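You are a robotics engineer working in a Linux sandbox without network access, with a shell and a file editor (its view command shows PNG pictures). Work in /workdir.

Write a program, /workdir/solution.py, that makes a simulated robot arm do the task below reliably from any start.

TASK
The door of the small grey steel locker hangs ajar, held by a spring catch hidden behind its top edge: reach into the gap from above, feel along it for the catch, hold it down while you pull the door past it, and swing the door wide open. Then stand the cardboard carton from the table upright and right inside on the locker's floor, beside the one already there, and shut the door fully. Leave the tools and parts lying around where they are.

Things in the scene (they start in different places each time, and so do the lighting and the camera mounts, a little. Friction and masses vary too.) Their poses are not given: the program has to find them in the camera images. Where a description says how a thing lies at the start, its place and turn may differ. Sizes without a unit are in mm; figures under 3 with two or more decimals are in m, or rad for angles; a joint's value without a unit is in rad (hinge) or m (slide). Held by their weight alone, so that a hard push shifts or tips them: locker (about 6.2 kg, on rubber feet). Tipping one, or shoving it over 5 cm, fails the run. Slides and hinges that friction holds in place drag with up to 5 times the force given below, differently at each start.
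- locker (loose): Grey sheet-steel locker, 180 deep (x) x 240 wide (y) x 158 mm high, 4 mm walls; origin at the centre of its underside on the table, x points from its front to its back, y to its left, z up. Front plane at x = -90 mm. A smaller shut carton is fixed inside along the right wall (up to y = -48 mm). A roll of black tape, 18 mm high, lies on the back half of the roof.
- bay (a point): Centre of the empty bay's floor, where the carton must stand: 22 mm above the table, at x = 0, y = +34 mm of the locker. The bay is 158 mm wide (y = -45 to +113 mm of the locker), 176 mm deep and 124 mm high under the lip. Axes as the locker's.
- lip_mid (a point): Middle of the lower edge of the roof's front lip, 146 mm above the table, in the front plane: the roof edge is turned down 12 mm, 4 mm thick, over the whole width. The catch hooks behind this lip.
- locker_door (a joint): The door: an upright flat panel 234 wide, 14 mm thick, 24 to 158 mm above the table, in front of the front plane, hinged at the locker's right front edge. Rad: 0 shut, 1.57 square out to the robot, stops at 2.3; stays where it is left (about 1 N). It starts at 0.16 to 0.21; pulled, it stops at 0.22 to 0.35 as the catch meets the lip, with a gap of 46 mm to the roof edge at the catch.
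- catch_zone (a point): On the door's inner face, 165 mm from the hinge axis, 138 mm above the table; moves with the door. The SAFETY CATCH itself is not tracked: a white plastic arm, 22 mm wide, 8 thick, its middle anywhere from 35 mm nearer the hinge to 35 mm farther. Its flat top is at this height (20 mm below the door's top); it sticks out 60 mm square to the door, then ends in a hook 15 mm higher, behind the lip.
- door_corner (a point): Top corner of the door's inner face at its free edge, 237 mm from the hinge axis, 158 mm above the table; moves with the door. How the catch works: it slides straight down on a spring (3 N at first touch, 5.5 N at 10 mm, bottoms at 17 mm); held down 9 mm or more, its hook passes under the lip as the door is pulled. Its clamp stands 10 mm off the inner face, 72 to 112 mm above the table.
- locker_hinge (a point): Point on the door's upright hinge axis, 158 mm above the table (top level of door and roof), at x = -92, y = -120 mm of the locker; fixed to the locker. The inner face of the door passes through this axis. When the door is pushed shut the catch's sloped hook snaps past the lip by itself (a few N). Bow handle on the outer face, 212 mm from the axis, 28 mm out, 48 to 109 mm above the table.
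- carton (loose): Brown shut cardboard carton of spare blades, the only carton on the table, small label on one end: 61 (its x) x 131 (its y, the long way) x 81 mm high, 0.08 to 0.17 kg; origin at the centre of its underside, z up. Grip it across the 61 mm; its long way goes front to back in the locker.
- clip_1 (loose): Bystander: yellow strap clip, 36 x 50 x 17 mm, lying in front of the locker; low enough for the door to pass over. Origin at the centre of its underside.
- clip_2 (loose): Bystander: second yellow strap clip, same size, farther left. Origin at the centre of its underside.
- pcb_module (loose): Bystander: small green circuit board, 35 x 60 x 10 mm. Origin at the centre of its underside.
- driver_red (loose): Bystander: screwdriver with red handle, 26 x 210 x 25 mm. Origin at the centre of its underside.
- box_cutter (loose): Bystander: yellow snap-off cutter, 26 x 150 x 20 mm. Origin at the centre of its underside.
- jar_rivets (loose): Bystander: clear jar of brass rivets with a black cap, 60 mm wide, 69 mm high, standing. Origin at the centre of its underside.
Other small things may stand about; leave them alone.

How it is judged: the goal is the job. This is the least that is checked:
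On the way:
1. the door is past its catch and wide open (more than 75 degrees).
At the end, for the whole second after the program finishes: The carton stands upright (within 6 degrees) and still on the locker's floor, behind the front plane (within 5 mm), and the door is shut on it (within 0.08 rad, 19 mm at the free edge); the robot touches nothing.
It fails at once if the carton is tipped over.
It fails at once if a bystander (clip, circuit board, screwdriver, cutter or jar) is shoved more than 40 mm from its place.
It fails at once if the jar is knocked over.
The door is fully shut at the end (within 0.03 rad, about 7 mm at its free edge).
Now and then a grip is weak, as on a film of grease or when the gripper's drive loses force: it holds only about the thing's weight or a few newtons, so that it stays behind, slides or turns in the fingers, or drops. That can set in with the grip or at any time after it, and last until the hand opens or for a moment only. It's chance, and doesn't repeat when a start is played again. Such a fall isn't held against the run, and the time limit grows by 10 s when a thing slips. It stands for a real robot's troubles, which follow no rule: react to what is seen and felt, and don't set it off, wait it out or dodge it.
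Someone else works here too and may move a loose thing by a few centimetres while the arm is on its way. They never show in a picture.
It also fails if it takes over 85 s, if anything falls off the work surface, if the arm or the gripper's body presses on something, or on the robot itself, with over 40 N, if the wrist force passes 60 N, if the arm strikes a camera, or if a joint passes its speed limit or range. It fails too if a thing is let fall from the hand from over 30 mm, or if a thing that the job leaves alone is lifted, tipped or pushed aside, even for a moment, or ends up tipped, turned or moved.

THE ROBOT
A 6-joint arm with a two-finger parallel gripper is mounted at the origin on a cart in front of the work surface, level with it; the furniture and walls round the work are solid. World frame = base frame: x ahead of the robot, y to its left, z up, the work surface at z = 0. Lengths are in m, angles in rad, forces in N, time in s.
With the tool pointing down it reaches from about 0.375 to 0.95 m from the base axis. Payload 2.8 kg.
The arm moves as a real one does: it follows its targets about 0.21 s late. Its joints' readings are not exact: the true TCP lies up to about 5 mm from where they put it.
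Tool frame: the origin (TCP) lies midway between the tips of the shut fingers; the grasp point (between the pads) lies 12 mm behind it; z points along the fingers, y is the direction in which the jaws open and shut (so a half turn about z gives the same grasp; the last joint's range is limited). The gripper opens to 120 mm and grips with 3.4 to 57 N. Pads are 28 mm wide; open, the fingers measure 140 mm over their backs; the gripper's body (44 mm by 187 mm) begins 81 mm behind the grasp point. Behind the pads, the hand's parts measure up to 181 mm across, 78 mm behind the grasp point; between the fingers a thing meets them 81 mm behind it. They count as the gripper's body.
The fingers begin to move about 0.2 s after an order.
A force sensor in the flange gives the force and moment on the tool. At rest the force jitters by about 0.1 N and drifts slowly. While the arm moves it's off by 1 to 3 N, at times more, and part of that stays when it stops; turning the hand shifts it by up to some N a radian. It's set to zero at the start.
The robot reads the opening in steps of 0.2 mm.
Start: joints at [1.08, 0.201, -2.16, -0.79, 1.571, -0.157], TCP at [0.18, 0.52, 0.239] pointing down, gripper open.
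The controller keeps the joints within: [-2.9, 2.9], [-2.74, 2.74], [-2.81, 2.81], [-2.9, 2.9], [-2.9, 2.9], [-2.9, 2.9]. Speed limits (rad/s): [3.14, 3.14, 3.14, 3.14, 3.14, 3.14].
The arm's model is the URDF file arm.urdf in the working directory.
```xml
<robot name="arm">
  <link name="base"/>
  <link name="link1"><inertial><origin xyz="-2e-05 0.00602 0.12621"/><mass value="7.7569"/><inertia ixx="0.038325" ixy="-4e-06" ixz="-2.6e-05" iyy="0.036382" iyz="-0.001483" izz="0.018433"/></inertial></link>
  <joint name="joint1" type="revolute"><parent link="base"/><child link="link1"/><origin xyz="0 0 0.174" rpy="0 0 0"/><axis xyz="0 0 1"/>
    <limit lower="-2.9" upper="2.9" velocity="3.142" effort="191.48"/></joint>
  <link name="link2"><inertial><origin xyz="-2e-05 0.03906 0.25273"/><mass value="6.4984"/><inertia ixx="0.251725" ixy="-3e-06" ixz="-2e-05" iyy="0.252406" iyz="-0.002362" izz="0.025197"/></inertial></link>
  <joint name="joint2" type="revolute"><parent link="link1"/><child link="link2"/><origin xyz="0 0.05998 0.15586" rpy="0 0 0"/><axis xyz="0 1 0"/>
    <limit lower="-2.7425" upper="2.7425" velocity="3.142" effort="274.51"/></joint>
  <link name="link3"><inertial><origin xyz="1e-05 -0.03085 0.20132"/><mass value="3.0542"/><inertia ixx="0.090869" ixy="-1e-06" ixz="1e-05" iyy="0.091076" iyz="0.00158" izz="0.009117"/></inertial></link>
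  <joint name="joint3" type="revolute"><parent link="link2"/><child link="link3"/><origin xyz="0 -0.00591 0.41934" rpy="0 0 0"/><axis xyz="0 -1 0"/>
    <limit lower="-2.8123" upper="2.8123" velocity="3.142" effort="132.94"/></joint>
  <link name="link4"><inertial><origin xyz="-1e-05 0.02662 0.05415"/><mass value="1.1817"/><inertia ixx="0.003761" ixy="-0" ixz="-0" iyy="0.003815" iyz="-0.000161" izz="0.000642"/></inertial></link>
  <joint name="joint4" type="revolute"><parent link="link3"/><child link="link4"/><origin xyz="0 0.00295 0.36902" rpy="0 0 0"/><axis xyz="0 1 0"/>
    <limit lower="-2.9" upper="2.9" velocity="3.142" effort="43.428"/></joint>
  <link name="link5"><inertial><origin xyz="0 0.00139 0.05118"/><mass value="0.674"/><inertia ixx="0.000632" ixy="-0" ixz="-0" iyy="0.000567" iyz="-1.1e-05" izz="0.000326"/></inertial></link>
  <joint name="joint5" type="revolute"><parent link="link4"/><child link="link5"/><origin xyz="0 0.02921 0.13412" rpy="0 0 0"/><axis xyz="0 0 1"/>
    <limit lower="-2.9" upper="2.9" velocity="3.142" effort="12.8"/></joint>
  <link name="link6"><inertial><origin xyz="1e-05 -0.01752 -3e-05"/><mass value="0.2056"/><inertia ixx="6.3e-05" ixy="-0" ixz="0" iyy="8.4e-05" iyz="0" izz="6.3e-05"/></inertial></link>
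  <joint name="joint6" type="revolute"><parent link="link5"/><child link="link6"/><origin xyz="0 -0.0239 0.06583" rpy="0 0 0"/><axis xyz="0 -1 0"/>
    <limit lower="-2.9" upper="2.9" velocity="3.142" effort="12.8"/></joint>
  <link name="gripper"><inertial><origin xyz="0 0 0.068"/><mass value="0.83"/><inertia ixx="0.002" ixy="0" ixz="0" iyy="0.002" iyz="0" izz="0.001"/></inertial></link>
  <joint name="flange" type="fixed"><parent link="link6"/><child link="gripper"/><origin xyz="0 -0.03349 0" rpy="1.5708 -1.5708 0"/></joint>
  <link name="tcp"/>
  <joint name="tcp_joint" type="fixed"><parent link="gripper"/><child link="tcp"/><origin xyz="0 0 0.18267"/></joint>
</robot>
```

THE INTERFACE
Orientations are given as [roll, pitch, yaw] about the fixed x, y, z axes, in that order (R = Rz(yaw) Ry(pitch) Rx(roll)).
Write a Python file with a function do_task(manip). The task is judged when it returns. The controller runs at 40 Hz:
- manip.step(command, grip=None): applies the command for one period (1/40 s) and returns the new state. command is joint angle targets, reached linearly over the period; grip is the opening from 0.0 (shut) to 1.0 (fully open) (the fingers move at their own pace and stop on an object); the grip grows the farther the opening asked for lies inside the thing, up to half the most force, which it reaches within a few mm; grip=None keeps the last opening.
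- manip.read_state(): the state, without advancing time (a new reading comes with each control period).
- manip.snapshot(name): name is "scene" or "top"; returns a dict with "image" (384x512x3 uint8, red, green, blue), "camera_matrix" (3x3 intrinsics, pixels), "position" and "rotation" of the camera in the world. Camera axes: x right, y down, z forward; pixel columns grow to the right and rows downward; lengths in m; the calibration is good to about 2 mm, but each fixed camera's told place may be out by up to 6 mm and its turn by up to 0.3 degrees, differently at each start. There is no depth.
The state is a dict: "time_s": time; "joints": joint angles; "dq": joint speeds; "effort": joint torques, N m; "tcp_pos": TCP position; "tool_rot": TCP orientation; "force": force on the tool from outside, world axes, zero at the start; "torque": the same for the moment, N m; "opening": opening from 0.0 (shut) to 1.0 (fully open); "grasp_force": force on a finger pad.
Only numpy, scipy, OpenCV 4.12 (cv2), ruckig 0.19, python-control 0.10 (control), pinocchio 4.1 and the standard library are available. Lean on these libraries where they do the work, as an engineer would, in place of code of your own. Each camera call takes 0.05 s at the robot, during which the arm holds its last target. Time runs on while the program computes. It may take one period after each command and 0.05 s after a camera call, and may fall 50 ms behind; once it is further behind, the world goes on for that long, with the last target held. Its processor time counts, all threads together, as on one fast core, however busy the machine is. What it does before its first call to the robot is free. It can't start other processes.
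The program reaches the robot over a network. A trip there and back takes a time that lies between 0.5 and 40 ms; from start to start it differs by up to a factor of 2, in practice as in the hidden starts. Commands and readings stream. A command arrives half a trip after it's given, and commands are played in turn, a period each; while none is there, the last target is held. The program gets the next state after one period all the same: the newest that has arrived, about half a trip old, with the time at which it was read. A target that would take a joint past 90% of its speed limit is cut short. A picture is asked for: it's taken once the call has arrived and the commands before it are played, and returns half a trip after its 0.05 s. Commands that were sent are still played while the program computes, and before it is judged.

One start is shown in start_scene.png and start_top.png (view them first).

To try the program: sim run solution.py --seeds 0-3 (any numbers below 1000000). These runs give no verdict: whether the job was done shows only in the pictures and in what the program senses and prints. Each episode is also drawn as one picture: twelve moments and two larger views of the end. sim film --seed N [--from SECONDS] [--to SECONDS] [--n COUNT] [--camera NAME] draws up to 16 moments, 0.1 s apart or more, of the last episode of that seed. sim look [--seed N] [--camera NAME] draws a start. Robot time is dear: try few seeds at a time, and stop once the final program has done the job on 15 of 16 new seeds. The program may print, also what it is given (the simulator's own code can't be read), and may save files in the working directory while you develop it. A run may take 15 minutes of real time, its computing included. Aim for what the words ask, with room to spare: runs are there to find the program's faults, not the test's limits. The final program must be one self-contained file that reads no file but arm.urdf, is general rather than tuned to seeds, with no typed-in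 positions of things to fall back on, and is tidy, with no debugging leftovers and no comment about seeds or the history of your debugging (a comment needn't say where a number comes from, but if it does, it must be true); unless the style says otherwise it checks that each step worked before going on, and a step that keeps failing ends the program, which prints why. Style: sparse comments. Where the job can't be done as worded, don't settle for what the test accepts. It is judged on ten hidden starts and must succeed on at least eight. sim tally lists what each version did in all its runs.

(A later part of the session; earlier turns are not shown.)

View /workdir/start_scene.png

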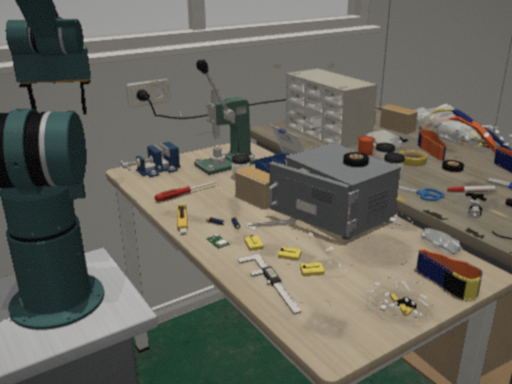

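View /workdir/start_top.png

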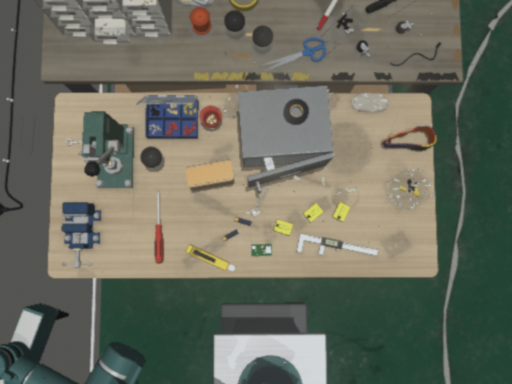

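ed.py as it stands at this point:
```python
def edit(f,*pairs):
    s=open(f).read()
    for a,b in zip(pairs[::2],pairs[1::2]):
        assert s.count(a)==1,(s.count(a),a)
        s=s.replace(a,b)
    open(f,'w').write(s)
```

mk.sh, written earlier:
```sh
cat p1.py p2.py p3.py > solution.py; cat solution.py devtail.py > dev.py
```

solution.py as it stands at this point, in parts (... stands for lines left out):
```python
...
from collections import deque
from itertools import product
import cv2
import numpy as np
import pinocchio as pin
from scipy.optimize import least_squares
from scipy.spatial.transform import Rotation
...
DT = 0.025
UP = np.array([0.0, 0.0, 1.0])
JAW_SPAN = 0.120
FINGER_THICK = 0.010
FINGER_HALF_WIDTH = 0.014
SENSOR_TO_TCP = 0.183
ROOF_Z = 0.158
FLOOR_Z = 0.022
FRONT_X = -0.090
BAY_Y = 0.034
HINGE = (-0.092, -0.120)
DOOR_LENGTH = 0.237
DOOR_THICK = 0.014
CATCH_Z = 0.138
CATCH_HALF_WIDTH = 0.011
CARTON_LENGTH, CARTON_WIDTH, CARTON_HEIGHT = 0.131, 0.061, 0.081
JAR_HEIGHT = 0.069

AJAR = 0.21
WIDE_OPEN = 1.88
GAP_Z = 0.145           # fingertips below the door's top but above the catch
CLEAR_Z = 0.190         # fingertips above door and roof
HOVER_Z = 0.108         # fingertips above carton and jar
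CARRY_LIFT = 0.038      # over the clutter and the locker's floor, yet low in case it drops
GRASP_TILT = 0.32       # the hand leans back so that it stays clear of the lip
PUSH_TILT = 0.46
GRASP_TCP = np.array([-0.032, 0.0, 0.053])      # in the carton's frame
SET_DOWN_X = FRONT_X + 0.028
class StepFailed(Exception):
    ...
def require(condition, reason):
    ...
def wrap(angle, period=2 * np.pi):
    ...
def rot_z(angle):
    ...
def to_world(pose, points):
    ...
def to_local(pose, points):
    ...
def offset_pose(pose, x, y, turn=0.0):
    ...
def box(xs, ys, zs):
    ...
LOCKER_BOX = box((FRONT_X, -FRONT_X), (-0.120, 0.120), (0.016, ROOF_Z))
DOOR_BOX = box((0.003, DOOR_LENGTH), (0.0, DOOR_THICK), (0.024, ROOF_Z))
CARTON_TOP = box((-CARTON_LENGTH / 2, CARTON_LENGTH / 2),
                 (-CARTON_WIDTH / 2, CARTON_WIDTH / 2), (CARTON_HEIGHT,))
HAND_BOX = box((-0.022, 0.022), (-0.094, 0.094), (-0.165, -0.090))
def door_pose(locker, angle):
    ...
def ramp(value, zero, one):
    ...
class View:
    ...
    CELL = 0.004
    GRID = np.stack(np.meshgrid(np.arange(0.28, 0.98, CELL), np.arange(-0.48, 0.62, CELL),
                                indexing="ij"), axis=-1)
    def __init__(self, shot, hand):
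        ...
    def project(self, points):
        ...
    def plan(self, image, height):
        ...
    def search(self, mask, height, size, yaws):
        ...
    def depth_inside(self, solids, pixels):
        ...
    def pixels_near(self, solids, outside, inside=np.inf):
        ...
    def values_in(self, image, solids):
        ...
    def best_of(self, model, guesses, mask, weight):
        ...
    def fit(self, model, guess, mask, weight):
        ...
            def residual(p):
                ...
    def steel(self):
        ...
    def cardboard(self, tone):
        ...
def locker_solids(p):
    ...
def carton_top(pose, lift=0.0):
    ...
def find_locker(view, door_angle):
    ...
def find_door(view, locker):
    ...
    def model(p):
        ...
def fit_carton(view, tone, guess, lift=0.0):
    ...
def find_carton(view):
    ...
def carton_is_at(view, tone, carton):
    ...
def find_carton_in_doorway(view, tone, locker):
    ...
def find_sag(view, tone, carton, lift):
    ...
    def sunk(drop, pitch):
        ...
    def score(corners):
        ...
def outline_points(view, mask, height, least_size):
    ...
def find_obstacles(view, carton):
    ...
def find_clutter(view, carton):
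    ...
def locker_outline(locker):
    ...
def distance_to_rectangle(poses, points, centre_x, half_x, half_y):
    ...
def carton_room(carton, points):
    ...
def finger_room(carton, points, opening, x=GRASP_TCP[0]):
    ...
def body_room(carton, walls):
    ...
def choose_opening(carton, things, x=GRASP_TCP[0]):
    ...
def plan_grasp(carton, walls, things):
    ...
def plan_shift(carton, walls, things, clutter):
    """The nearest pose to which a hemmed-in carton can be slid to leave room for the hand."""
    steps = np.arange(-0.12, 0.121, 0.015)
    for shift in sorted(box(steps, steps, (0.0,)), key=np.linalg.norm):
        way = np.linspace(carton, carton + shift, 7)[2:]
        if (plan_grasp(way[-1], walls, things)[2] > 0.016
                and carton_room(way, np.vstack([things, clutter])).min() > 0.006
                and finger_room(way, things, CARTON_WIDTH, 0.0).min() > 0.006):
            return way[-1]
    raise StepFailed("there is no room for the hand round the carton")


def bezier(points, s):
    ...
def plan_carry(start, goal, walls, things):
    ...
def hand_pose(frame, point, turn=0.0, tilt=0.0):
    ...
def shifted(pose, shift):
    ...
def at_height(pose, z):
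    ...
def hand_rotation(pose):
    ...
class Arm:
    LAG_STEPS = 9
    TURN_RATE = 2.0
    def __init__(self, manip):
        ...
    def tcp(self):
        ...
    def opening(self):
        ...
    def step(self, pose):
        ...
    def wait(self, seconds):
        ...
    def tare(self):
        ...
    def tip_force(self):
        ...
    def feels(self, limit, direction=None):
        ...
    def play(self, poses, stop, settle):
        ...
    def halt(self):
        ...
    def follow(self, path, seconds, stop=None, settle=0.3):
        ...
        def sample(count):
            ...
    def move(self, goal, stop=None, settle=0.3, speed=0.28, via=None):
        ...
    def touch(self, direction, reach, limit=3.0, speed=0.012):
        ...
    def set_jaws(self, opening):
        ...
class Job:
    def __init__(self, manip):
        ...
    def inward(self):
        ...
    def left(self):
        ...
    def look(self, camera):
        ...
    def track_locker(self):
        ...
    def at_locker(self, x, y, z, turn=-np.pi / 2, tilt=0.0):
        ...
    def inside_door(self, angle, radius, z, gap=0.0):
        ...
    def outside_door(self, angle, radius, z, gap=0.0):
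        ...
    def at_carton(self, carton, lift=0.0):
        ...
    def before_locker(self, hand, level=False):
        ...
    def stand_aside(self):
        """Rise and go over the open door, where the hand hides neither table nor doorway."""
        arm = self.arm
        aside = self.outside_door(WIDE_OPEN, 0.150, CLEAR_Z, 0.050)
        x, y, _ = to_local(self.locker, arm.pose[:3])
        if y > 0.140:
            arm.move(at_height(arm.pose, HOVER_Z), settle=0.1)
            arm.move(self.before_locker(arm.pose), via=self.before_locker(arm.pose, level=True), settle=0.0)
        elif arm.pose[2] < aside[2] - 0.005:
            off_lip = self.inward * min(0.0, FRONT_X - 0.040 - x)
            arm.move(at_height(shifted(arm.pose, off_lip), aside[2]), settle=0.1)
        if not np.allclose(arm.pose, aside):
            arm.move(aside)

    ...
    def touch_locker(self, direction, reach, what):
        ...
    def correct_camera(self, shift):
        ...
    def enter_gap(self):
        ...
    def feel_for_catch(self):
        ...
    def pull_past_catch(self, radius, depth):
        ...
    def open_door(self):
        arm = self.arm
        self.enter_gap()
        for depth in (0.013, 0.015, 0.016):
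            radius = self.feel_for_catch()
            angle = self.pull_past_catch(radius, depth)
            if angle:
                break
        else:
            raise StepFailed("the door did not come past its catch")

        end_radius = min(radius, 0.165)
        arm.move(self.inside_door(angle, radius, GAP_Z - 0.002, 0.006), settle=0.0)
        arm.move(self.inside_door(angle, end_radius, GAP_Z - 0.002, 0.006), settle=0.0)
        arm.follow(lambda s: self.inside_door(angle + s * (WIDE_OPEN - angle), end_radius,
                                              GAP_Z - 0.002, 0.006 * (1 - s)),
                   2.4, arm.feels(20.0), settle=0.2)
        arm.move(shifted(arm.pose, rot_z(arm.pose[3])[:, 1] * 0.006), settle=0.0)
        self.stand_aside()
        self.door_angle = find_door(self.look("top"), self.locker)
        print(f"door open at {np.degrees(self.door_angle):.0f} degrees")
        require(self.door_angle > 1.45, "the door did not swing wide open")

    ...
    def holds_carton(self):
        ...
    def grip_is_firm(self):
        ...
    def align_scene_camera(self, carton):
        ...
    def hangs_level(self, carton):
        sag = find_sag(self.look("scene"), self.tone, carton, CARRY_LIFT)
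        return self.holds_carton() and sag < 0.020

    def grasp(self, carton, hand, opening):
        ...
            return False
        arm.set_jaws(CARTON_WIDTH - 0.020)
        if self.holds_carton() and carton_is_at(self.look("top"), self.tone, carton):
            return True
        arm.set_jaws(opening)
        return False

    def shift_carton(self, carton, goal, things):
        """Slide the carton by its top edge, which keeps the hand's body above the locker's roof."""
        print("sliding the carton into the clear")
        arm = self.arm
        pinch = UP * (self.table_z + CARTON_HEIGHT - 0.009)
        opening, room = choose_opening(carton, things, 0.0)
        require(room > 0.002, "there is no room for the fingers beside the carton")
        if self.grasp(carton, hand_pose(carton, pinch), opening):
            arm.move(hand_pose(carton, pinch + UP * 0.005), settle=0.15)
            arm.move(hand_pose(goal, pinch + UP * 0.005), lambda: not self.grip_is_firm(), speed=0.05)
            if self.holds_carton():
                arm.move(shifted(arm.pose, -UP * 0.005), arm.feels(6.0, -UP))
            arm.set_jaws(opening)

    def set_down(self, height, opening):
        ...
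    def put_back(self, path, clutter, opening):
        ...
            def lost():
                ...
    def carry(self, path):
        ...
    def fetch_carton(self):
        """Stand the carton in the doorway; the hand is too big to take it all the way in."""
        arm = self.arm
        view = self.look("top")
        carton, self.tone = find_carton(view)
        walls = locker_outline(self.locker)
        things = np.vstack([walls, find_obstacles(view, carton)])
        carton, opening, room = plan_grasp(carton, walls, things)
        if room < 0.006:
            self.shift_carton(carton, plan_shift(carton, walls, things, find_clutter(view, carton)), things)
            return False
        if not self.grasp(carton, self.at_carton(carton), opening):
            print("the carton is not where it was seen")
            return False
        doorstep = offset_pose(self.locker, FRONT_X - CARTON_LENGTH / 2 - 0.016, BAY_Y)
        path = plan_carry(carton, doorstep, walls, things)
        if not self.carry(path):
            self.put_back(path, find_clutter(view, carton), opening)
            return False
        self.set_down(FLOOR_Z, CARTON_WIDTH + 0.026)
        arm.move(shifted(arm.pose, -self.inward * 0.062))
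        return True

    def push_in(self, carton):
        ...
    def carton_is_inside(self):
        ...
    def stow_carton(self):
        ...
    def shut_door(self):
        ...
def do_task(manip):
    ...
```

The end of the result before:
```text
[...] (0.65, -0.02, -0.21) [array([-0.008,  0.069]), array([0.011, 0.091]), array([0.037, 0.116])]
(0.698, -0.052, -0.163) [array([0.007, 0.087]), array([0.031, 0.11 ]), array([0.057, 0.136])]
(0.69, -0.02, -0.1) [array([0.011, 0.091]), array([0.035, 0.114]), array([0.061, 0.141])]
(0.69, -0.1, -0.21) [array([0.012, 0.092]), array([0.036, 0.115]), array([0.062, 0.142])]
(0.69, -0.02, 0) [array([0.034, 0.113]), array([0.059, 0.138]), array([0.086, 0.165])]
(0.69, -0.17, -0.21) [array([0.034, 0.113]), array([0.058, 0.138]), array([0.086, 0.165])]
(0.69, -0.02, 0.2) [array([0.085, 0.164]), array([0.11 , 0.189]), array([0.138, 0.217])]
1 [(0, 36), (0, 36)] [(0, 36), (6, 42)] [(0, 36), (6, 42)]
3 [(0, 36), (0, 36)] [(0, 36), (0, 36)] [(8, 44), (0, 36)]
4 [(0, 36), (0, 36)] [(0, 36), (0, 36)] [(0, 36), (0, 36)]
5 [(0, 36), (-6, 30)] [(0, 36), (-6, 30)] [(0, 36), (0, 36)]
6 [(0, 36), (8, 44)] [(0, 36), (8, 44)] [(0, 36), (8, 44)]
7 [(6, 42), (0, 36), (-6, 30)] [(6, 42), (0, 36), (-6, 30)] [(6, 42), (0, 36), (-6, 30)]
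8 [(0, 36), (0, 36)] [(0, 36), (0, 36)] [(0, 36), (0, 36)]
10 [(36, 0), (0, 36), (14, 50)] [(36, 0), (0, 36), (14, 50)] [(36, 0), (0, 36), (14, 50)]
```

```bash
cd /workdir; python3 - <<'E'
from ed import edit
edit('p1.py','WIDE_OPEN = 1.88\n','')
edit('p2.py','''    """The nearest pose to which a hemmed-in carton can be slid to leave room for the hand."""
''','''    """Where to pinch a hemmed-in carton, the opening, and the nearest pose with room for the hand."""
    x = max((0.0, -0.050, 0.050), key=lambda x: min(choose_opening(carton, things, x)[1], 0.008))
    opening, room = choose_opening(carton, things, x)
    require(room > 0.002, "there is no room for the fingers beside the carton")
''','CARTON_WIDTH, 0.0).min()','CARTON_WIDTH, x).min()','return way[-1]','return x, opening, way[-1]')
edit('p3.py','sag < 0.020','sag < 0.024','outside_door(WIDE_OPEN','outside_door(self.wide_open','(WIDE_OPEN - angle)','(self.wide_open - angle)',
'''    def look(''','''    @property
    def wide_open(self):
        """Door angle at which the jutting catch clears hand and wrist as they reach into the bay."""
        askew = np.arctan2(self.locker[1], self.locker[0]) - self.locker[2]
        return np.clip(1.98 + askew, 1.88, 2.18)

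    def look(''','shift_carton(self, carton, goal, things)','shift_carton(self, carton, x, opening, goal)',
'''        pinch = UP * (self.table_z + CARTON_HEIGHT - 0.009)
        opening, room = choose_opening(carton, things, 0.0)
        require(room > 0.002, "there is no room for the fingers beside the carton")
''','''        pinch = np.array([x, 0.0, self.table_z + CARTON_HEIGHT - 0.009])
''','plan_shift(carton, walls, things, find_clutter(view, carton)), things)','*plan_shift(carton, walls, things, find_clutter(view, carton)))',
'''        self.door_angle = find_door(self.look("top"), self.locker)
''','''        self.door_angle = self.wide_open
        self.track_locker()
        self.door_angle = find_door(self.look("top"), self.locker)
''')
E
sh mk.sh; awk 'length>104{print FILENAME": "FNR": "length}' solution.py; python3 -m pyflakes solution.py; wc -l solution.py; cat p3.py; sim run solution.py --seeds 100-103
```

```text
solution.py: 598: 108
solution.py: 778: 105
907 solution.py


# --------------------------------------------------------------------- job

class Job:
    def __init__(self, manip):
        self.manip = manip
        self.arm = Arm(manip)
        self.camera_shift = {"top": np.zeros(3), "scene": np.zeros(3)}
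        self.table_z = 0.0      # as the arm reads it
        self.door_angle = AJAR
        self.tone = None
        self.locker = find_locker(self.look("top"), self.door_angle)

    @property
    def inward(self):
        return rot_z(self.locker[2])[:, 0]

    @property
    def left(self):
        return rot_z(self.locker[2])[:, 1]

    @property
    def wide_open(self):
        """Door angle at which the jutting catch clears hand and wrist as they reach into the bay."""
        askew = np.arctan2(self.locker[1], self.locker[0]) - self.locker[2]
        return np.clip(1.98 + askew, 1.88, 2.18)

    def look(self, camera):
        shot = self.manip.snapshot(camera)
        hand = HAND_BOX @ hand_rotation(self.arm.pose).T + self.arm.tcp
        return View(dict(shot, position=shot["position"] + self.camera_shift[camera]), hand)

    def track_locker(self):
        """Returns True, and follows it, if the locker has been moved."""
        seen = find_locker(self.look("top"), self.door_angle)
        moved = np.linalg.norm((seen - self.locker) * [1, 1, 0.15]) > 0.010
        if moved:
            print("the locker has moved")
            self.locker = seen
        return moved

    def at_locker(self, x, y, z, turn=-np.pi / 2, tilt=0.0):
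        return hand_pose(self.locker, (x, y, z + self.table_z), turn, tilt)

    def inside_door(self, angle, radius, z, gap=0.0):
        """Shut fingers flat against the door's inner face."""
        return hand_pose(door_pose(self.locker, angle),
                         (radius, -FINGER_THICK - gap, z + self.table_z), -np.pi)

    def outside_door(self, angle, radius, z, gap=0.0):
        return self.inside_door(angle, radius, z, -2 * FINGER_THICK - DOOR_THICK - gap)

    def at_carton(self, carton, lift=0.0):
        return hand_pose(carton, GRASP_TCP + UP * (lift + self.table_z), tilt=GRASP_TILT)

    def before_locker(self, hand, level=False):
        """A way point in the free space before the locker: high up, or level with the hand pose."""
        _, y, z = to_local(self.locker, hand[:3]) if level else (0.0, 0.060, CLEAR_Z)
        return np.append(to_world(self.locker, (FRONT_X - 0.115, y, z)), [min(hand[3], 2.2), hand[4]])

    def stand_aside(self):
        """Rise and go over the open door, where the hand hides neither table nor doorway."""
        arm = self.arm
        aside = self.outside_door(self.wide_open, 0.150, CLEAR_Z, 0.050)
        x, y, _ = to_local(self.locker, arm.pose[:3])
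        if y > 0.140:
            arm.move(at_height(arm.pose, HOVER_Z), settle=0.1)
            arm.move(self.before_locker(arm.pose), via=self.before_locker(arm.pose, level=True), settle=0.0)
        elif arm.pose[2] < aside[2] - 0.005:
            off_lip = self.inward * min(0.0, FRONT_X - 0.040 - x)
            arm.move(at_height(shifted(arm.pose, off_lip), aside[2]), settle=0.1)
        if not np.allclose(arm.pose, aside):
            arm.move(aside)

    # ---- opening the door

    def touch_locker(self, direction, reach, what):
        self.arm.tare()
        contact = self.arm.touch(direction, reach)
        require(contact is not None, f"the locker's {what} was not felt")
        return to_local(self.locker, contact)

    def correct_camera(self, shift):
        self.camera_shift["top"] += shift
        self.locker[:2] += shift[:2]

    def enter_gap(self):
        """Touch side wall, roof and lip on the way in, which ties the camera to the arm."""
        arm = self.arm
        arm.jaws = 0.0
        beside = 0.120 + FINGER_HALF_WIDTH
        above = (-0.060, beside + 0.021, CLEAR_Z)
        arm.move(self.at_locker(*above), via=self.at_locker(-0.300, beside, arm.pose[2]))
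        if self.track_locker():
            arm.move(self.at_locker(*above))
        arm.tare()
        require(arm.move(at_height(arm.pose, GAP_Z), arm.feels(7.0), speed=0.05),
                "something is in the way beside the locker")
        self.correct_camera(self.left * (self.touch_locker(-self.left, 0.045, "side")[1] - beside))

        arm.move(self.at_locker(-0.060, beside + 0.006, GAP_Z), settle=0.0)
        arm.move(at_height(arm.pose, 0.172), settle=0.1)
        arm.move(self.at_locker(-0.070, 0.104, 0.170))
        self.table_z = self.touch_locker(-UP, 0.025, "roof")[2] - ROOF_Z

        for offset in (0.0, -0.008, 0.008, -0.015, 0.015):
            arm.move(at_height(arm.pose, self.table_z + 0.167), settle=0.1)
            arm.move(self.at_locker(FRONT_X - 0.021 + offset, 0.108, 0.164))
            arm.tare()
            if arm.touch(-UP, 0.164 - GAP_Z, limit=4.0, speed=0.02) is None:
                break
        else:
            raise StepFailed("the fingers did not get into the door's gap")
        lip = self.touch_locker(self.inward, 0.035, "lip")[0] + FINGER_THICK
        self.correct_camera(self.inward * (lip - FRONT_X))

    def feel_for_catch(self):
        """Slide along the gap from the free edge. Returns the catch's distance from the hinge."""
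        arm = self.arm
        start = 0.232
        door = door_pose(self.locker, AJAR)
        arm.move(self.inside_door(AJAR, start, GAP_Z), arm.feels(10.0), speed=0.025, settle=0.2)
        arm.move(self.inside_door(AJAR, start, GAP_Z, 0.005), settle=0.1)
        require(arm.move(self.inside_door(AJAR, start, CATCH_Z - 0.010, 0.005), arm.feels(8.0),
                         speed=0.04), "something is in the way in the door's gap")
        arm.tare()
        contact = arm.touch(-rot_z(door[2])[:, 0], 0.086, limit=4.0, speed=0.02)
        require(contact is not None, "the catch was not felt along the gap")
        return to_local(door, contact)[0] - FINGER_HALF_WIDTH - CATCH_HALF_WIDTH

    def pull_past_catch(self, radius, depth):
        """Hold the catch down and pull. Returns the door's angle, or None if it is still caught."""
        arm = self.arm
        beside = radius + FINGER_HALF_WIDTH + CATCH_HALF_WIDTH + 0.004
        slack, free = max(AJAR, np.arcsin(0.037 / radius)), np.arcsin(0.085 / radius)
        arm.move(self.inside_door(AJAR, beside, CATCH_Z - 0.008, 0.005), settle=0.0)
        arm.move(self.inside_door(AJAR, beside, GAP_Z, 0.003), settle=0.1)
        arm.move(self.inside_door(slack, radius, GAP_Z), arm.feels(15.0), speed=0.04, settle=0.1)
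        arm.move(self.inside_door(slack, radius, GAP_Z, 0.003))
        arm.tare()
        z = CATCH_Z - depth
        arm.move(self.inside_door(slack, radius, z, 0.003), arm.feels(12.0), speed=0.025)
        spring = arm.tip_force()[2]
        print(f"catch {radius * 1e3:.0f} mm from the hinge, pushing back with {spring:.1f} N")
        if spring > 2.0:
            if arm.follow(lambda s: self.inside_door(slack + s * (free - slack), radius, z, 0.003),
                          1.8, arm.feels(20.0), settle=0.1):
                return free
            arm.move(shifted(arm.pose, self.inward * 0.003))
        arm.move(at_height(arm.pose, self.table_z + GAP_Z))
        return None

    def open_door(self):
        arm = self.arm
        self.enter_gap()
        for depth in (0.013, 0.015, 0.016):
            radius = self.feel_for_catch()
            angle = self.pull_past_catch(radius, depth)
            if angle:
                break
        else:
            raise StepFailed("the door did not come past its catch")

        end_radius = min(radius, 0.165)
        arm.move(self.inside_door(angle, radius, GAP_Z - 0.002, 0.006), settle=0.0)
        arm.move(self.inside_door(angle, end_radius, GAP_Z - 0.002, 0.006), settle=0.0)
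        arm.follow(lambda s: self.inside_door(angle + s * (self.wide_open - angle), end_radius,
                                              GAP_Z - 0.002, 0.006 * (1 - s)),
                   2.4, arm.feels(20.0), settle=0.2)
        arm.move(shifted(arm.pose, rot_z(arm.pose[3])[:, 1] * 0.006), settle=0.0)
        self.stand_aside()
        self.door_angle = self.wide_open
        self.track_locker()
        self.door_angle = find_door(self.look("top"), self.locker)
        print(f"door open at {np.degrees(self.door_angle):.0f} degrees")
        require(self.door_angle > 1.45, "the door did not swing wide open")

    # ---- stowing the carton

    def holds_carton(self):
        return abs(self.arm.opening - CARTON_WIDTH) < 0.006

    def grip_is_firm(self):
        return self.holds_carton() and self.arm.state["grasp_force"] > 10.0

    def align_scene_camera(self, carton):
        view = self.look("scene")
        mask, weight = view.cardboard(self.tone)
        across = view.rotation[:, :2]
        top, = carton_top(carton)
        shift = across @ view.fit(lambda p: [top + across @ p], np.zeros(2), mask, weight)
        if view.values_in(mask, [top + shift]).mean() > 0.5 and np.linalg.norm(shift) < 0.025:
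            self.camera_shift["scene"] -= shift

    def hangs_level(self, carton):
        sag = find_sag(self.look("scene"), self.tone, carton, CARRY_LIFT)
        return self.holds_carton() and sag < 0.024

    def grasp(self, carton, hand, opening):
        arm = self.arm
        arm.jaws = opening
        hover = at_height(hand, HOVER_Z)
        arm.move(self.before_locker(hover), settle=0.0)
        arm.tare()
        require(arm.move(hover, arm.feels(15.0), via=self.before_locker(hover, level=True)),
                "the hand met something on its way to the carton")
        if not carton_is_at(self.look("top"), self.tone, carton):
            return False
        self.align_scene_camera(carton)
        arm.tare()
        if not arm.move(hand, arm.feels(5.0), speed=0.045):
            return False
        arm.set_jaws(CARTON_WIDTH - 0.020)
        if self.holds_carton() and carton_is_at(self.look("top"), self.tone, carton):
            return True
        arm.set_jaws(opening)
        return False

    def shift_carton(self, carton, x, opening, goal):
        """Slide the carton by its top edge, which keeps the hand's body above the locker's roof."""
        print("sliding the carton into the clear")
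        arm = self.arm
        pinch = np.array([x, 0.0, self.table_z + CARTON_HEIGHT - 0.009])
        if self.grasp(carton, hand_pose(carton, pinch), opening):
            arm.move(hand_pose(carton, pinch + UP * 0.005), settle=0.15)
            arm.move(hand_pose(goal, pinch + UP * 0.005), lambda: not self.grip_is_firm(), speed=0.05)
            if self.holds_carton():
                arm.move(shifted(arm.pose, -UP * 0.005), arm.feels(6.0, -UP))
            arm.set_jaws(opening)

    def set_down(self, height, opening):
        """Lower the carton, if it is still between the fingers, and let go."""
        arm = self.arm
        if self.holds_carton():
            arm.wait(0.15)
            arm.tare()
            arm.move(at_height(arm.pose, self.table_z + height + GRASP_TCP[2] - 0.001),
                     arm.feels(9.0, -UP), speed=0.02)
        arm.set_jaws(opening)

    def put_back(self, path, clutter, opening):
        """After a slip, retrace the way to the nearest bare spot and stand the carton there."""
        arm = self.arm
        print("the carton slipped or met something; putting it down")
        steps = np.linspace(0.0, 1.0, 41)
        now = min(steps, key=lambda s: np.linalg.norm((self.at_carton(path(s)) - arm.pose)[:2]))
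        if self.holds_carton():
            bare = max(s for s in steps[steps <= now] if s == 0 or carton_room(path(s), clutter) > 0.008)

            def lost():
                return not self.holds_carton()

            if arm.move(self.at_carton(path(now), CARRY_LIFT), lost, speed=0.07, settle=0.0):
                arm.follow(lambda s: self.at_carton(path(now + s * (bare - now)), CARRY_LIFT),
                           0.1 + 2.8 * np.sqrt(now - bare), lost)
        self.set_down(0.0, opening)

    def carry(self, path):
        """Lift the carton and bring it over the locker's floor. False if it slips or is blocked."""
        arm = self.arm
        arm.move(self.at_carton(path(0.0), CARRY_LIFT), speed=0.05)
        if not self.hangs_level(path(0.0)):
            return False
        arm.tare()
        bumped = arm.feels(8.0)
        seconds = 1.0 + 5.0 * np.linalg.norm((path(1.0) - path(0.0)) * [1, 1, 0.15])
        if not arm.follow(lambda s: self.at_carton(path(s), CARRY_LIFT), seconds,
                          lambda: bumped() or not self.grip_is_firm()):
            return False
        if not self.hangs_level(path(1.0)) or self.track_locker():
            return False
        arm.tare()
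        blocked = arm.feels(3.0, self.inward)
        return arm.move(self.at_carton(offset_pose(self.locker, SET_DOWN_X, BAY_Y), FLOOR_Z + 0.010),
                        lambda: blocked() or not self.holds_carton(), speed=0.07, settle=0.15)

    def fetch_carton(self):
        """Stand the carton in the doorway; the hand is too big to take it all the way in."""
        arm = self.arm
        view = self.look("top")
        carton, self.tone = find_carton(view)
        walls = locker_outline(self.locker)
        things = np.vstack([walls, find_obstacles(view, carton)])
        carton, opening, room = plan_grasp(carton, walls, things)
        if room < 0.006:
            self.shift_carton(carton, *plan_shift(carton, walls, things, find_clutter(view, carton)))
            return False
        if not self.grasp(carton, self.at_carton(carton), opening):
            print("the carton is not where it was seen")
            return False
        doorstep = offset_pose(self.locker, FRONT_X - CARTON_LENGTH / 2 - 0.016, BAY_Y)
        path = plan_carry(carton, doorstep, walls, things)
        if not self.carry(path):
            self.put_back(path, find_clutter(view, carton), opening)
            return False
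        self.set_down(FLOOR_Z, CARTON_WIDTH + 0.026)
        arm.move(shifted(arm.pose, -self.inward * 0.062))
        return True

    def push_in(self, carton):
        """Slide the carton, given in the locker's frame, to the middle of the bay."""
        arm = self.arm
        end_x, end_y, _ = to_world(carton, (-CARTON_LENGTH / 2, 0.0, 0.0))
        lead, z = FINGER_HALF_WIDTH * np.cos(PUSH_TILT), FLOOR_Z + 0.020
        behind = self.at_locker(end_x - lead - 0.014, end_y, z, 0.0, PUSH_TILT)
        arm.move(at_height(behind, arm.pose[2]), settle=0.1)
        arm.jaws = 0.025
        arm.tare()
        if not arm.move(behind, arm.feels(10.0), speed=0.08):
            return False
        arm.tare()
        home = self.at_locker(-CARTON_LENGTH / 2 - lead, BAY_Y, z, 0.0, PUSH_TILT)
        arm.move(home, arm.feels(8.0), speed=0.045)
        arrived = (home[:3] - arm.tcp) @ self.inward < 0.010
        arm.move(self.at_locker(FRONT_X - 0.060, BAY_Y, z + 0.020, 0.0, PUSH_TILT), settle=0.1)
        return arrived

    def carton_is_inside(self):
        view = self.look("scene")
        in_bay = carton_top(offset_pose(self.locker, 0.0, BAY_Y), FLOOR_Z)
        return (view.values_in(view.warm, in_bay) > 0.0).mean() > 0.05

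    def stow_carton(self):
        for _ in range(5):
            if not self.fetch_carton():
                self.stand_aside()
            for _ in range(2):
                carton = find_carton_in_doorway(self.look("top"), self.tone, self.locker)
                if carton is None:
                    break
                if self.push_in(carton) and self.carton_is_inside():
                    print("carton stands in the bay")
                    return
                self.stand_aside()
            self.stand_aside()
        raise StepFailed("the carton could not be stowed")

    # ---- shutting the door

    def shut_door(self):
        arm = self.arm
        radius, z, nearly, standoff = 0.165, 0.135, 0.06, 0.020
        arm.jaws = 0.0
        self.stand_aside()
        view = self.look("top")
        require(find_carton_in_doorway(view, self.tone, self.locker) is None,
                "the carton sticks out of the locker")
        angle = find_door(view, self.locker)
        arm.move(self.outside_door(angle, radius, 0.175, standoff), settle=0.2)
        arm.tare()
        require(arm.move(self.outside_door(angle, radius, z, standoff), arm.feels(8.0),
                         speed=0.05, settle=0.1), "the fingers did not get behind the door")
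        require(arm.follow(lambda s: self.outside_door(angle + s * (nearly - angle), radius, z,
                                                       standoff * (1 - s) ** 8),
                           4.5, arm.feels(25.0)), "the door is blocked")
        for limit in (12.0, 20.0):
            contact = arm.touch(self.inward, 0.018, limit, speed=0.007)
            require(contact is not None, "the door's stop was not felt")
            angle = (self.outside_door(0.0, radius, z)[:3] - contact) @ self.inward / radius
            if angle < 0.02:
                break
        arm.move(shifted(arm.pose, -self.inward * 0.020), settle=0.0)
        self.stand_aside()
        seen = find_door(self.look("top"), self.locker)
        print(f"door at {angle:.3f} rad by touch, {seen:.3f} rad by sight")
        require(angle < 0.02 and seen < 0.06, "the door is not fully shut")


def do_task(manip):
    try:
        job = Job(manip)
        job.open_door()
        job.stow_carton()
        job.shut_door()
        print("done")
    except StepFailed as failure:
        print(f"stopped: {failure}")
seed 100: ran (59.58 s)
  peaks (forces smoothed over 0.04 s; joint_speed as a share of its limit): {'wrist_N': 23.41, 'joint_speed': 0.62}
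  printed:
    catch 144 mm from the hinge, pushing back with 5.9 N
    door open at 118 degrees
    carton stands in the bay
    door at 0.009 rad by touch, -0.018 rad by sight
    done
seed 101: ran (60.56 s)
  peaks (forces smoothed over 0.04 s; joint_speed as a share of its limit): {'wrist_N': 21.36, 'joint_speed': 0.66}
  printed:
    catch 146 mm from the hinge, pushing back with 5.7 N
    door open at 108 degrees
    carton stands in the bay
    door at 0.007 rad by touch, 0.002 rad by sight
    done
seed 102: ran (59.63 s)
  peaks (forces smoothed over 0.04 s; joint_speed as a share of its limit): {'wrist_N': 24.06, 'joint_speed': 0.63}; upsets: ['carton was moved 26 mm at 1.3 s']
  printed:
    catch 148 mm from the hinge, pushing back with 5.7 N
    door open at 116 degrees
    carton stands in the bay
    door at 0.009 rad by touch, -0.009 rad by sight
    done
seed 103: ran (60.44 s)
  peaks (forces smoothed over 0.04 s; joint_speed as a share of its limit): {'wrist_N': 21.06, 'joint_speed': 0.61}; upsets: ['carton was moved 18 mm at 3.7 s']
  printed:
    catch 161 mm from the hinge, pushing back with 5.1 N
    door open at 108 degrees
    carton stands in the bay
    door at 0.007 rad by touch, -0.017 rad by sight
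    done
seed 100 drawn, picture: /workdir/pics/film_17_100.png
seed 101 drawn, picture: /workdir/pics/film_17_101.png
seed 102 drawn, picture: /workdir/pics/film_17_102.png
seed 103 drawn, picture: /workdir/pics/film_17_103.png
4 run
```

View /workdir/pics/film_17_100.png

```bash
cd /workdir; sim run solution.py --seeds 104-109
```

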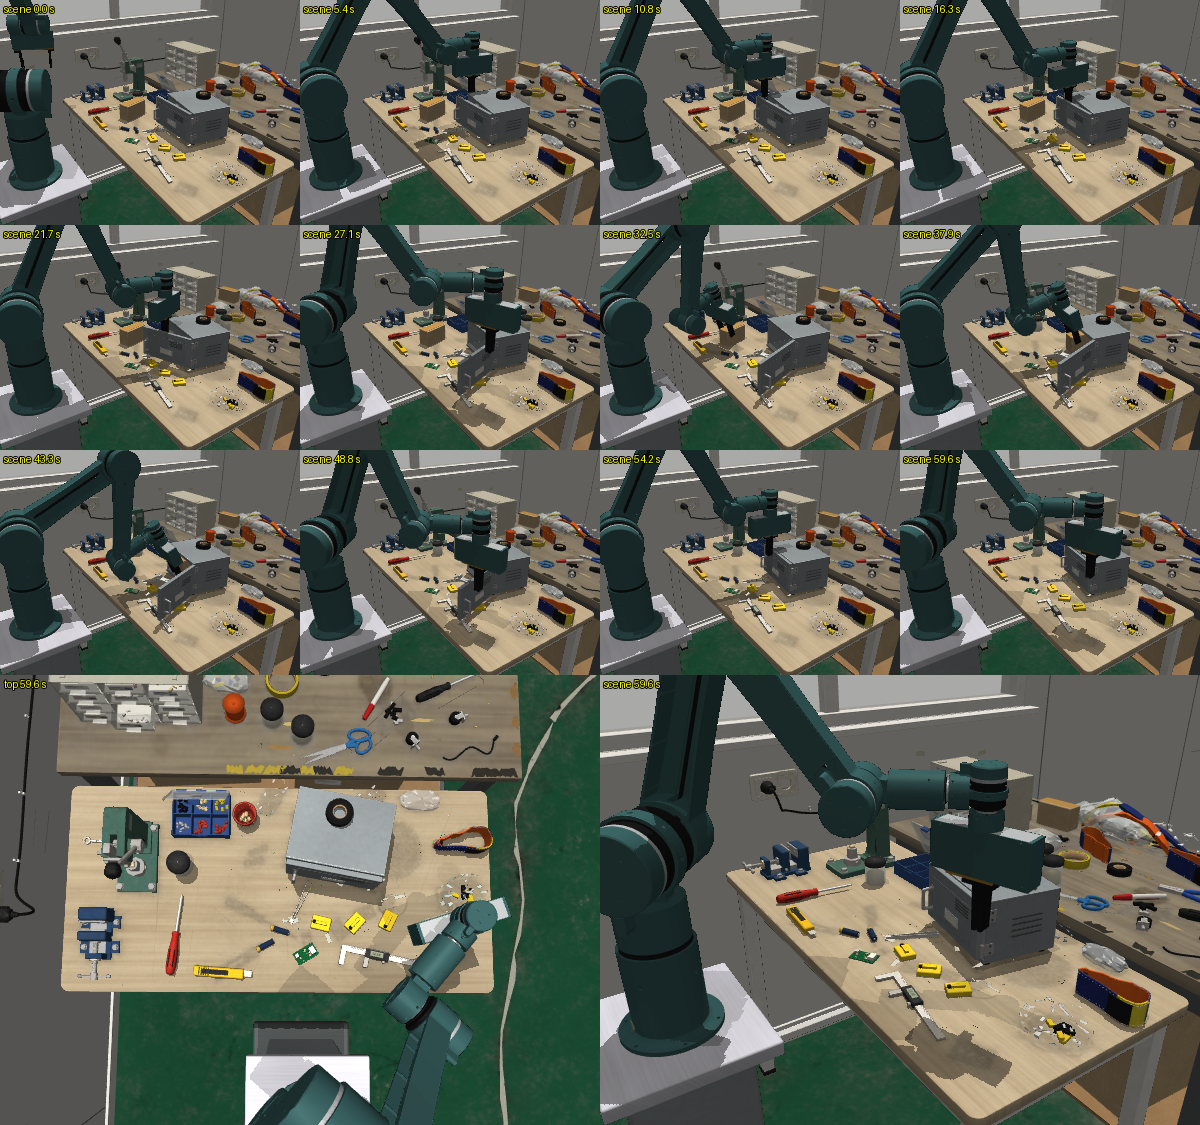

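```text
seed 104: ran (58.85 s)
  peaks (forces smoothed over 0.04 s; joint_speed as a share of its limit): {'wrist_N': 20.53, 'joint_speed': 0.62}
  printed:
    catch 188 mm from the hinge, pushing back with 5.6 N
    door open at 114 degrees
    carton stands in the bay
    door at 0.007 rad by touch, -0.003 rad by sight
    done
seed 105: ran (60.56 s, 0.15 s of it while the program computed)
  peaks (forces smoothed over 0.04 s; joint_speed as a share of its limit): {'wrist_N': 22.69, 'joint_speed': 0.63}; upsets: ['carton was moved 29 mm at 2.1 s']
  printed:
    catch 150 mm from the hinge, pushing back with 6.4 N
    door open at 111 degrees
    carton stands in the bay
    door at 0.007 rad by touch, -0.012 rad by sight
    done
seed 106: ran (61.01 s, 0.05 s of it while the program computed)
  peaks (forces smoothed over 0.04 s; joint_speed as a share of its limit): {'wrist_N': 22.8, 'joint_speed': 0.62}
  printed:
    catch 135 mm from the hinge, pushing back with 5.8 N
    door open at 108 degrees
    carton stands in the bay
    door at 0.007 rad by touch, -0.005 rad by sight
    done
seed 107: ran (56.78 s)
  peaks (forces smoothed over 0.04 s; joint_speed as a share of its limit): {'wrist_N': 21.13, 'joint_speed': 0.62}
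  printed:
    catch 188 mm from the hinge, pushing back with 5.5 N
    door open at 108 degrees
    carton stands in the bay
    door at 0.009 rad by touch, -0.013 rad by sight
    done
seed 108: ran (58.22 s, 0.05 s of it while the program computed)
  peaks (forces smoothed over 0.04 s; joint_speed as a share of its limit): {'wrist_N': 22.24, 'joint_speed': 0.62}; upsets: ['carton was moved 27 mm at 1.8 s']
  printed:
    catch 174 mm from the hinge, pushing back with 5.7 N
    door open at 108 degrees
    carton stands in the bay
    door at 0.008 rad by touch, -0.007 rad by sight
    done
seed 109: ran (56.18 s)
  peaks (forces smoothed over 0.04 s; joint_speed as a share of its limit): {'wrist_N': 22.7, 'joint_speed': 0.62}
  printed:
    catch 201 mm from the hinge, pushing back with 6.0 N
    door open at 114 degrees
    carton stands in the bay
    door at 0.011 rad by touch, -0.012 rad by sight
    done
seed 104 drawn, picture: /workdir/pics/film_23_104.png
seed 105 drawn, picture: /workdir/pics/film_23_105.png
seed 106 drawn, picture: /workdir/pics/film_23_106.png
seed 107 drawn, picture: /workdir/pics/film_23_107.png
seed 108 drawn, picture: /workdir/pics/film_23_108.png
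seed 109 drawn, picture: /workdir/pics/film_23_109.png
6 run
```

```bash
cd /workdir; sim run solution.py --seeds 110-115; sim tally | tail -3; python3 -c "
import cv2,glob,numpy as np
o=[]
for s in range(100,116):
    im=cv2.imread(glob.glob(f'pics/film_*_{s}.png')[0]);a=im[760:1010,130:480];b=cv2.resize(im[510:650,100:250],(268,250));x=np.hstack([b,a]);cv2.putText(x,str(s),(5,20),0,.7,(0,255,255),2);o.append(x)
o+=[x*0]*2
cv2.imwrite('m.png',np.vstack([np.hstack(o[i:i+3]) for i in range(0,18,3)]))"
```

View /workdir/m.png

```text
seed 110: ran (60.31 s, 0.05 s of it while the program computed)
  peaks (forces smoothed over 0.04 s; joint_speed as a share of its limit): {'wrist_N': 23.12, 'joint_speed': 0.61}
  printed:
    catch 162 mm from the hinge, pushing back with 5.3 N
    door open at 109 degrees
    carton stands in the bay
    door at 0.008 rad by touch, -0.013 rad by sight
    done
seed 111: ran (59.93 s)
  peaks (forces smoothed over 0.04 s; joint_speed as a share of its limit): {'wrist_N': 24.8, 'joint_speed': 0.62}
  printed:
    catch 144 mm from the hinge, pushing back with 5.5 N
    door open at 108 degrees
    carton stands in the bay
    door at 0.004 rad by touch, -0.003 rad by sight
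    done
seed 112: ran (58.48 s)
  peaks (forces smoothed over 0.04 s; joint_speed as a share of its limit): {'wrist_N': 23.35, 'joint_speed': 0.63}
  printed:
    catch 181 mm from the hinge, pushing back with 5.7 N
    door open at 120 degrees
    carton stands in the bay
    door at 0.010 rad by touch, -0.014 rad by sight
    done
seed 113: ran (57.97 s)
  peaks (forces smoothed over 0.04 s; joint_speed as a share of its limit): {'wrist_N': 22.93, 'joint_speed': 0.62}
  printed:
    catch 180 mm from the hinge, pushing back with 6.1 N
    door open at 108 degrees
    carton stands in the bay
    door at 0.007 rad by touch, -0.013 rad by sight
    done
seed 114: ran (60.93 s)
  peaks (forces smoothed over 0.04 s; joint_speed as a share of its limit): {'wrist_N': 22.5, 'joint_speed': 0.62}
  printed:
    catch 138 mm from the hinge, pushing back with 6.1 N
    door open at 108 degrees
    carton stands in the bay
    door at 0.007 rad by touch, -0.004 rad by sight
    done
seed 115: ran (60.28 s)
  peaks (forces smoothed over 0.04 s; joint_speed as a share of its limit): {'wrist_N': 22.94, 'joint_speed': 0.61}
  printed:
    catch 161 mm from the hinge, pushing back with 5.7 N
    door open at 108 degrees
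    carton stands in the bay
    door at 0.006 rad by touch, -0.008 rad by sight
    done
seed 110 drawn, picture: /workdir/pics/film_29_110.png
seed 111 drawn, picture: /workdir/pics/film_29_111.png
seed 112 drawn, picture: /workdir/pics/film_29_112.png
seed 113 drawn, picture: /workdir/pics/film_29_113.png
seed 114 drawn, picture: /workdir/pics/film_29_114.png
seed 115 drawn, picture: /workdir/pics/film_29_115.png
6 run
version 9, devC.py: 1 runs, on seeds 16; peak wrist force 24 N, highest fall 5 mm, largest shift of a thing to be left alone 2 mm
version 10, devA.py: 1 runs, on seeds 9; peak wrist force 22 N, highest fall 0 mm, largest shift of a thing to be left alone 0 mm
version 11, solution.py as it stands: 16 runs, on seeds 100-115; peak wrist force 25 N, highest fall 0 mm, largest shift of a thing to be left alone 0 mm
```

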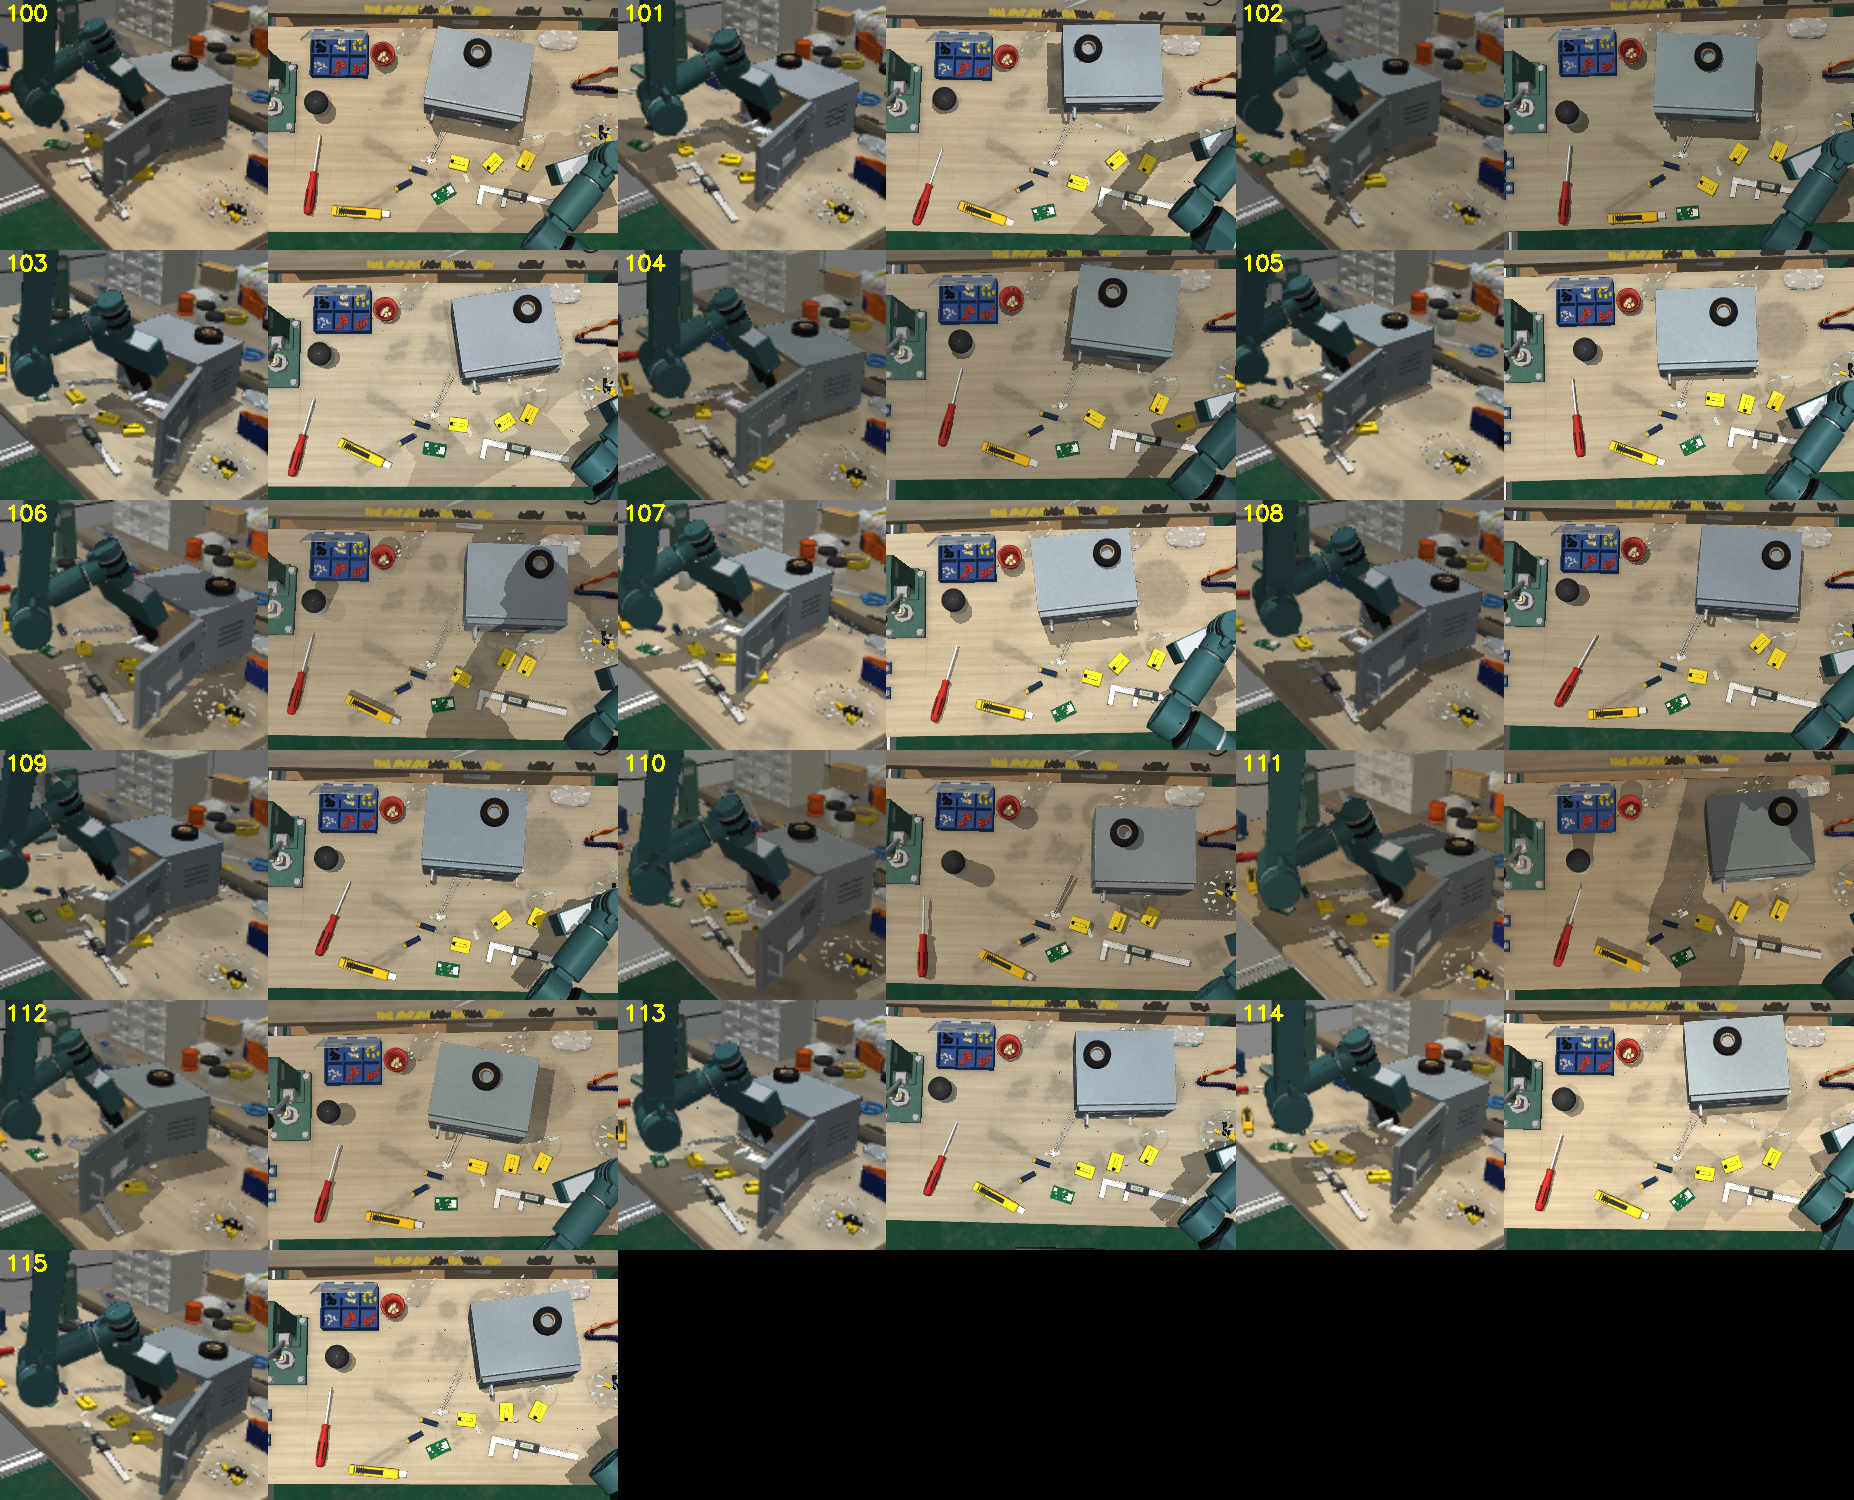

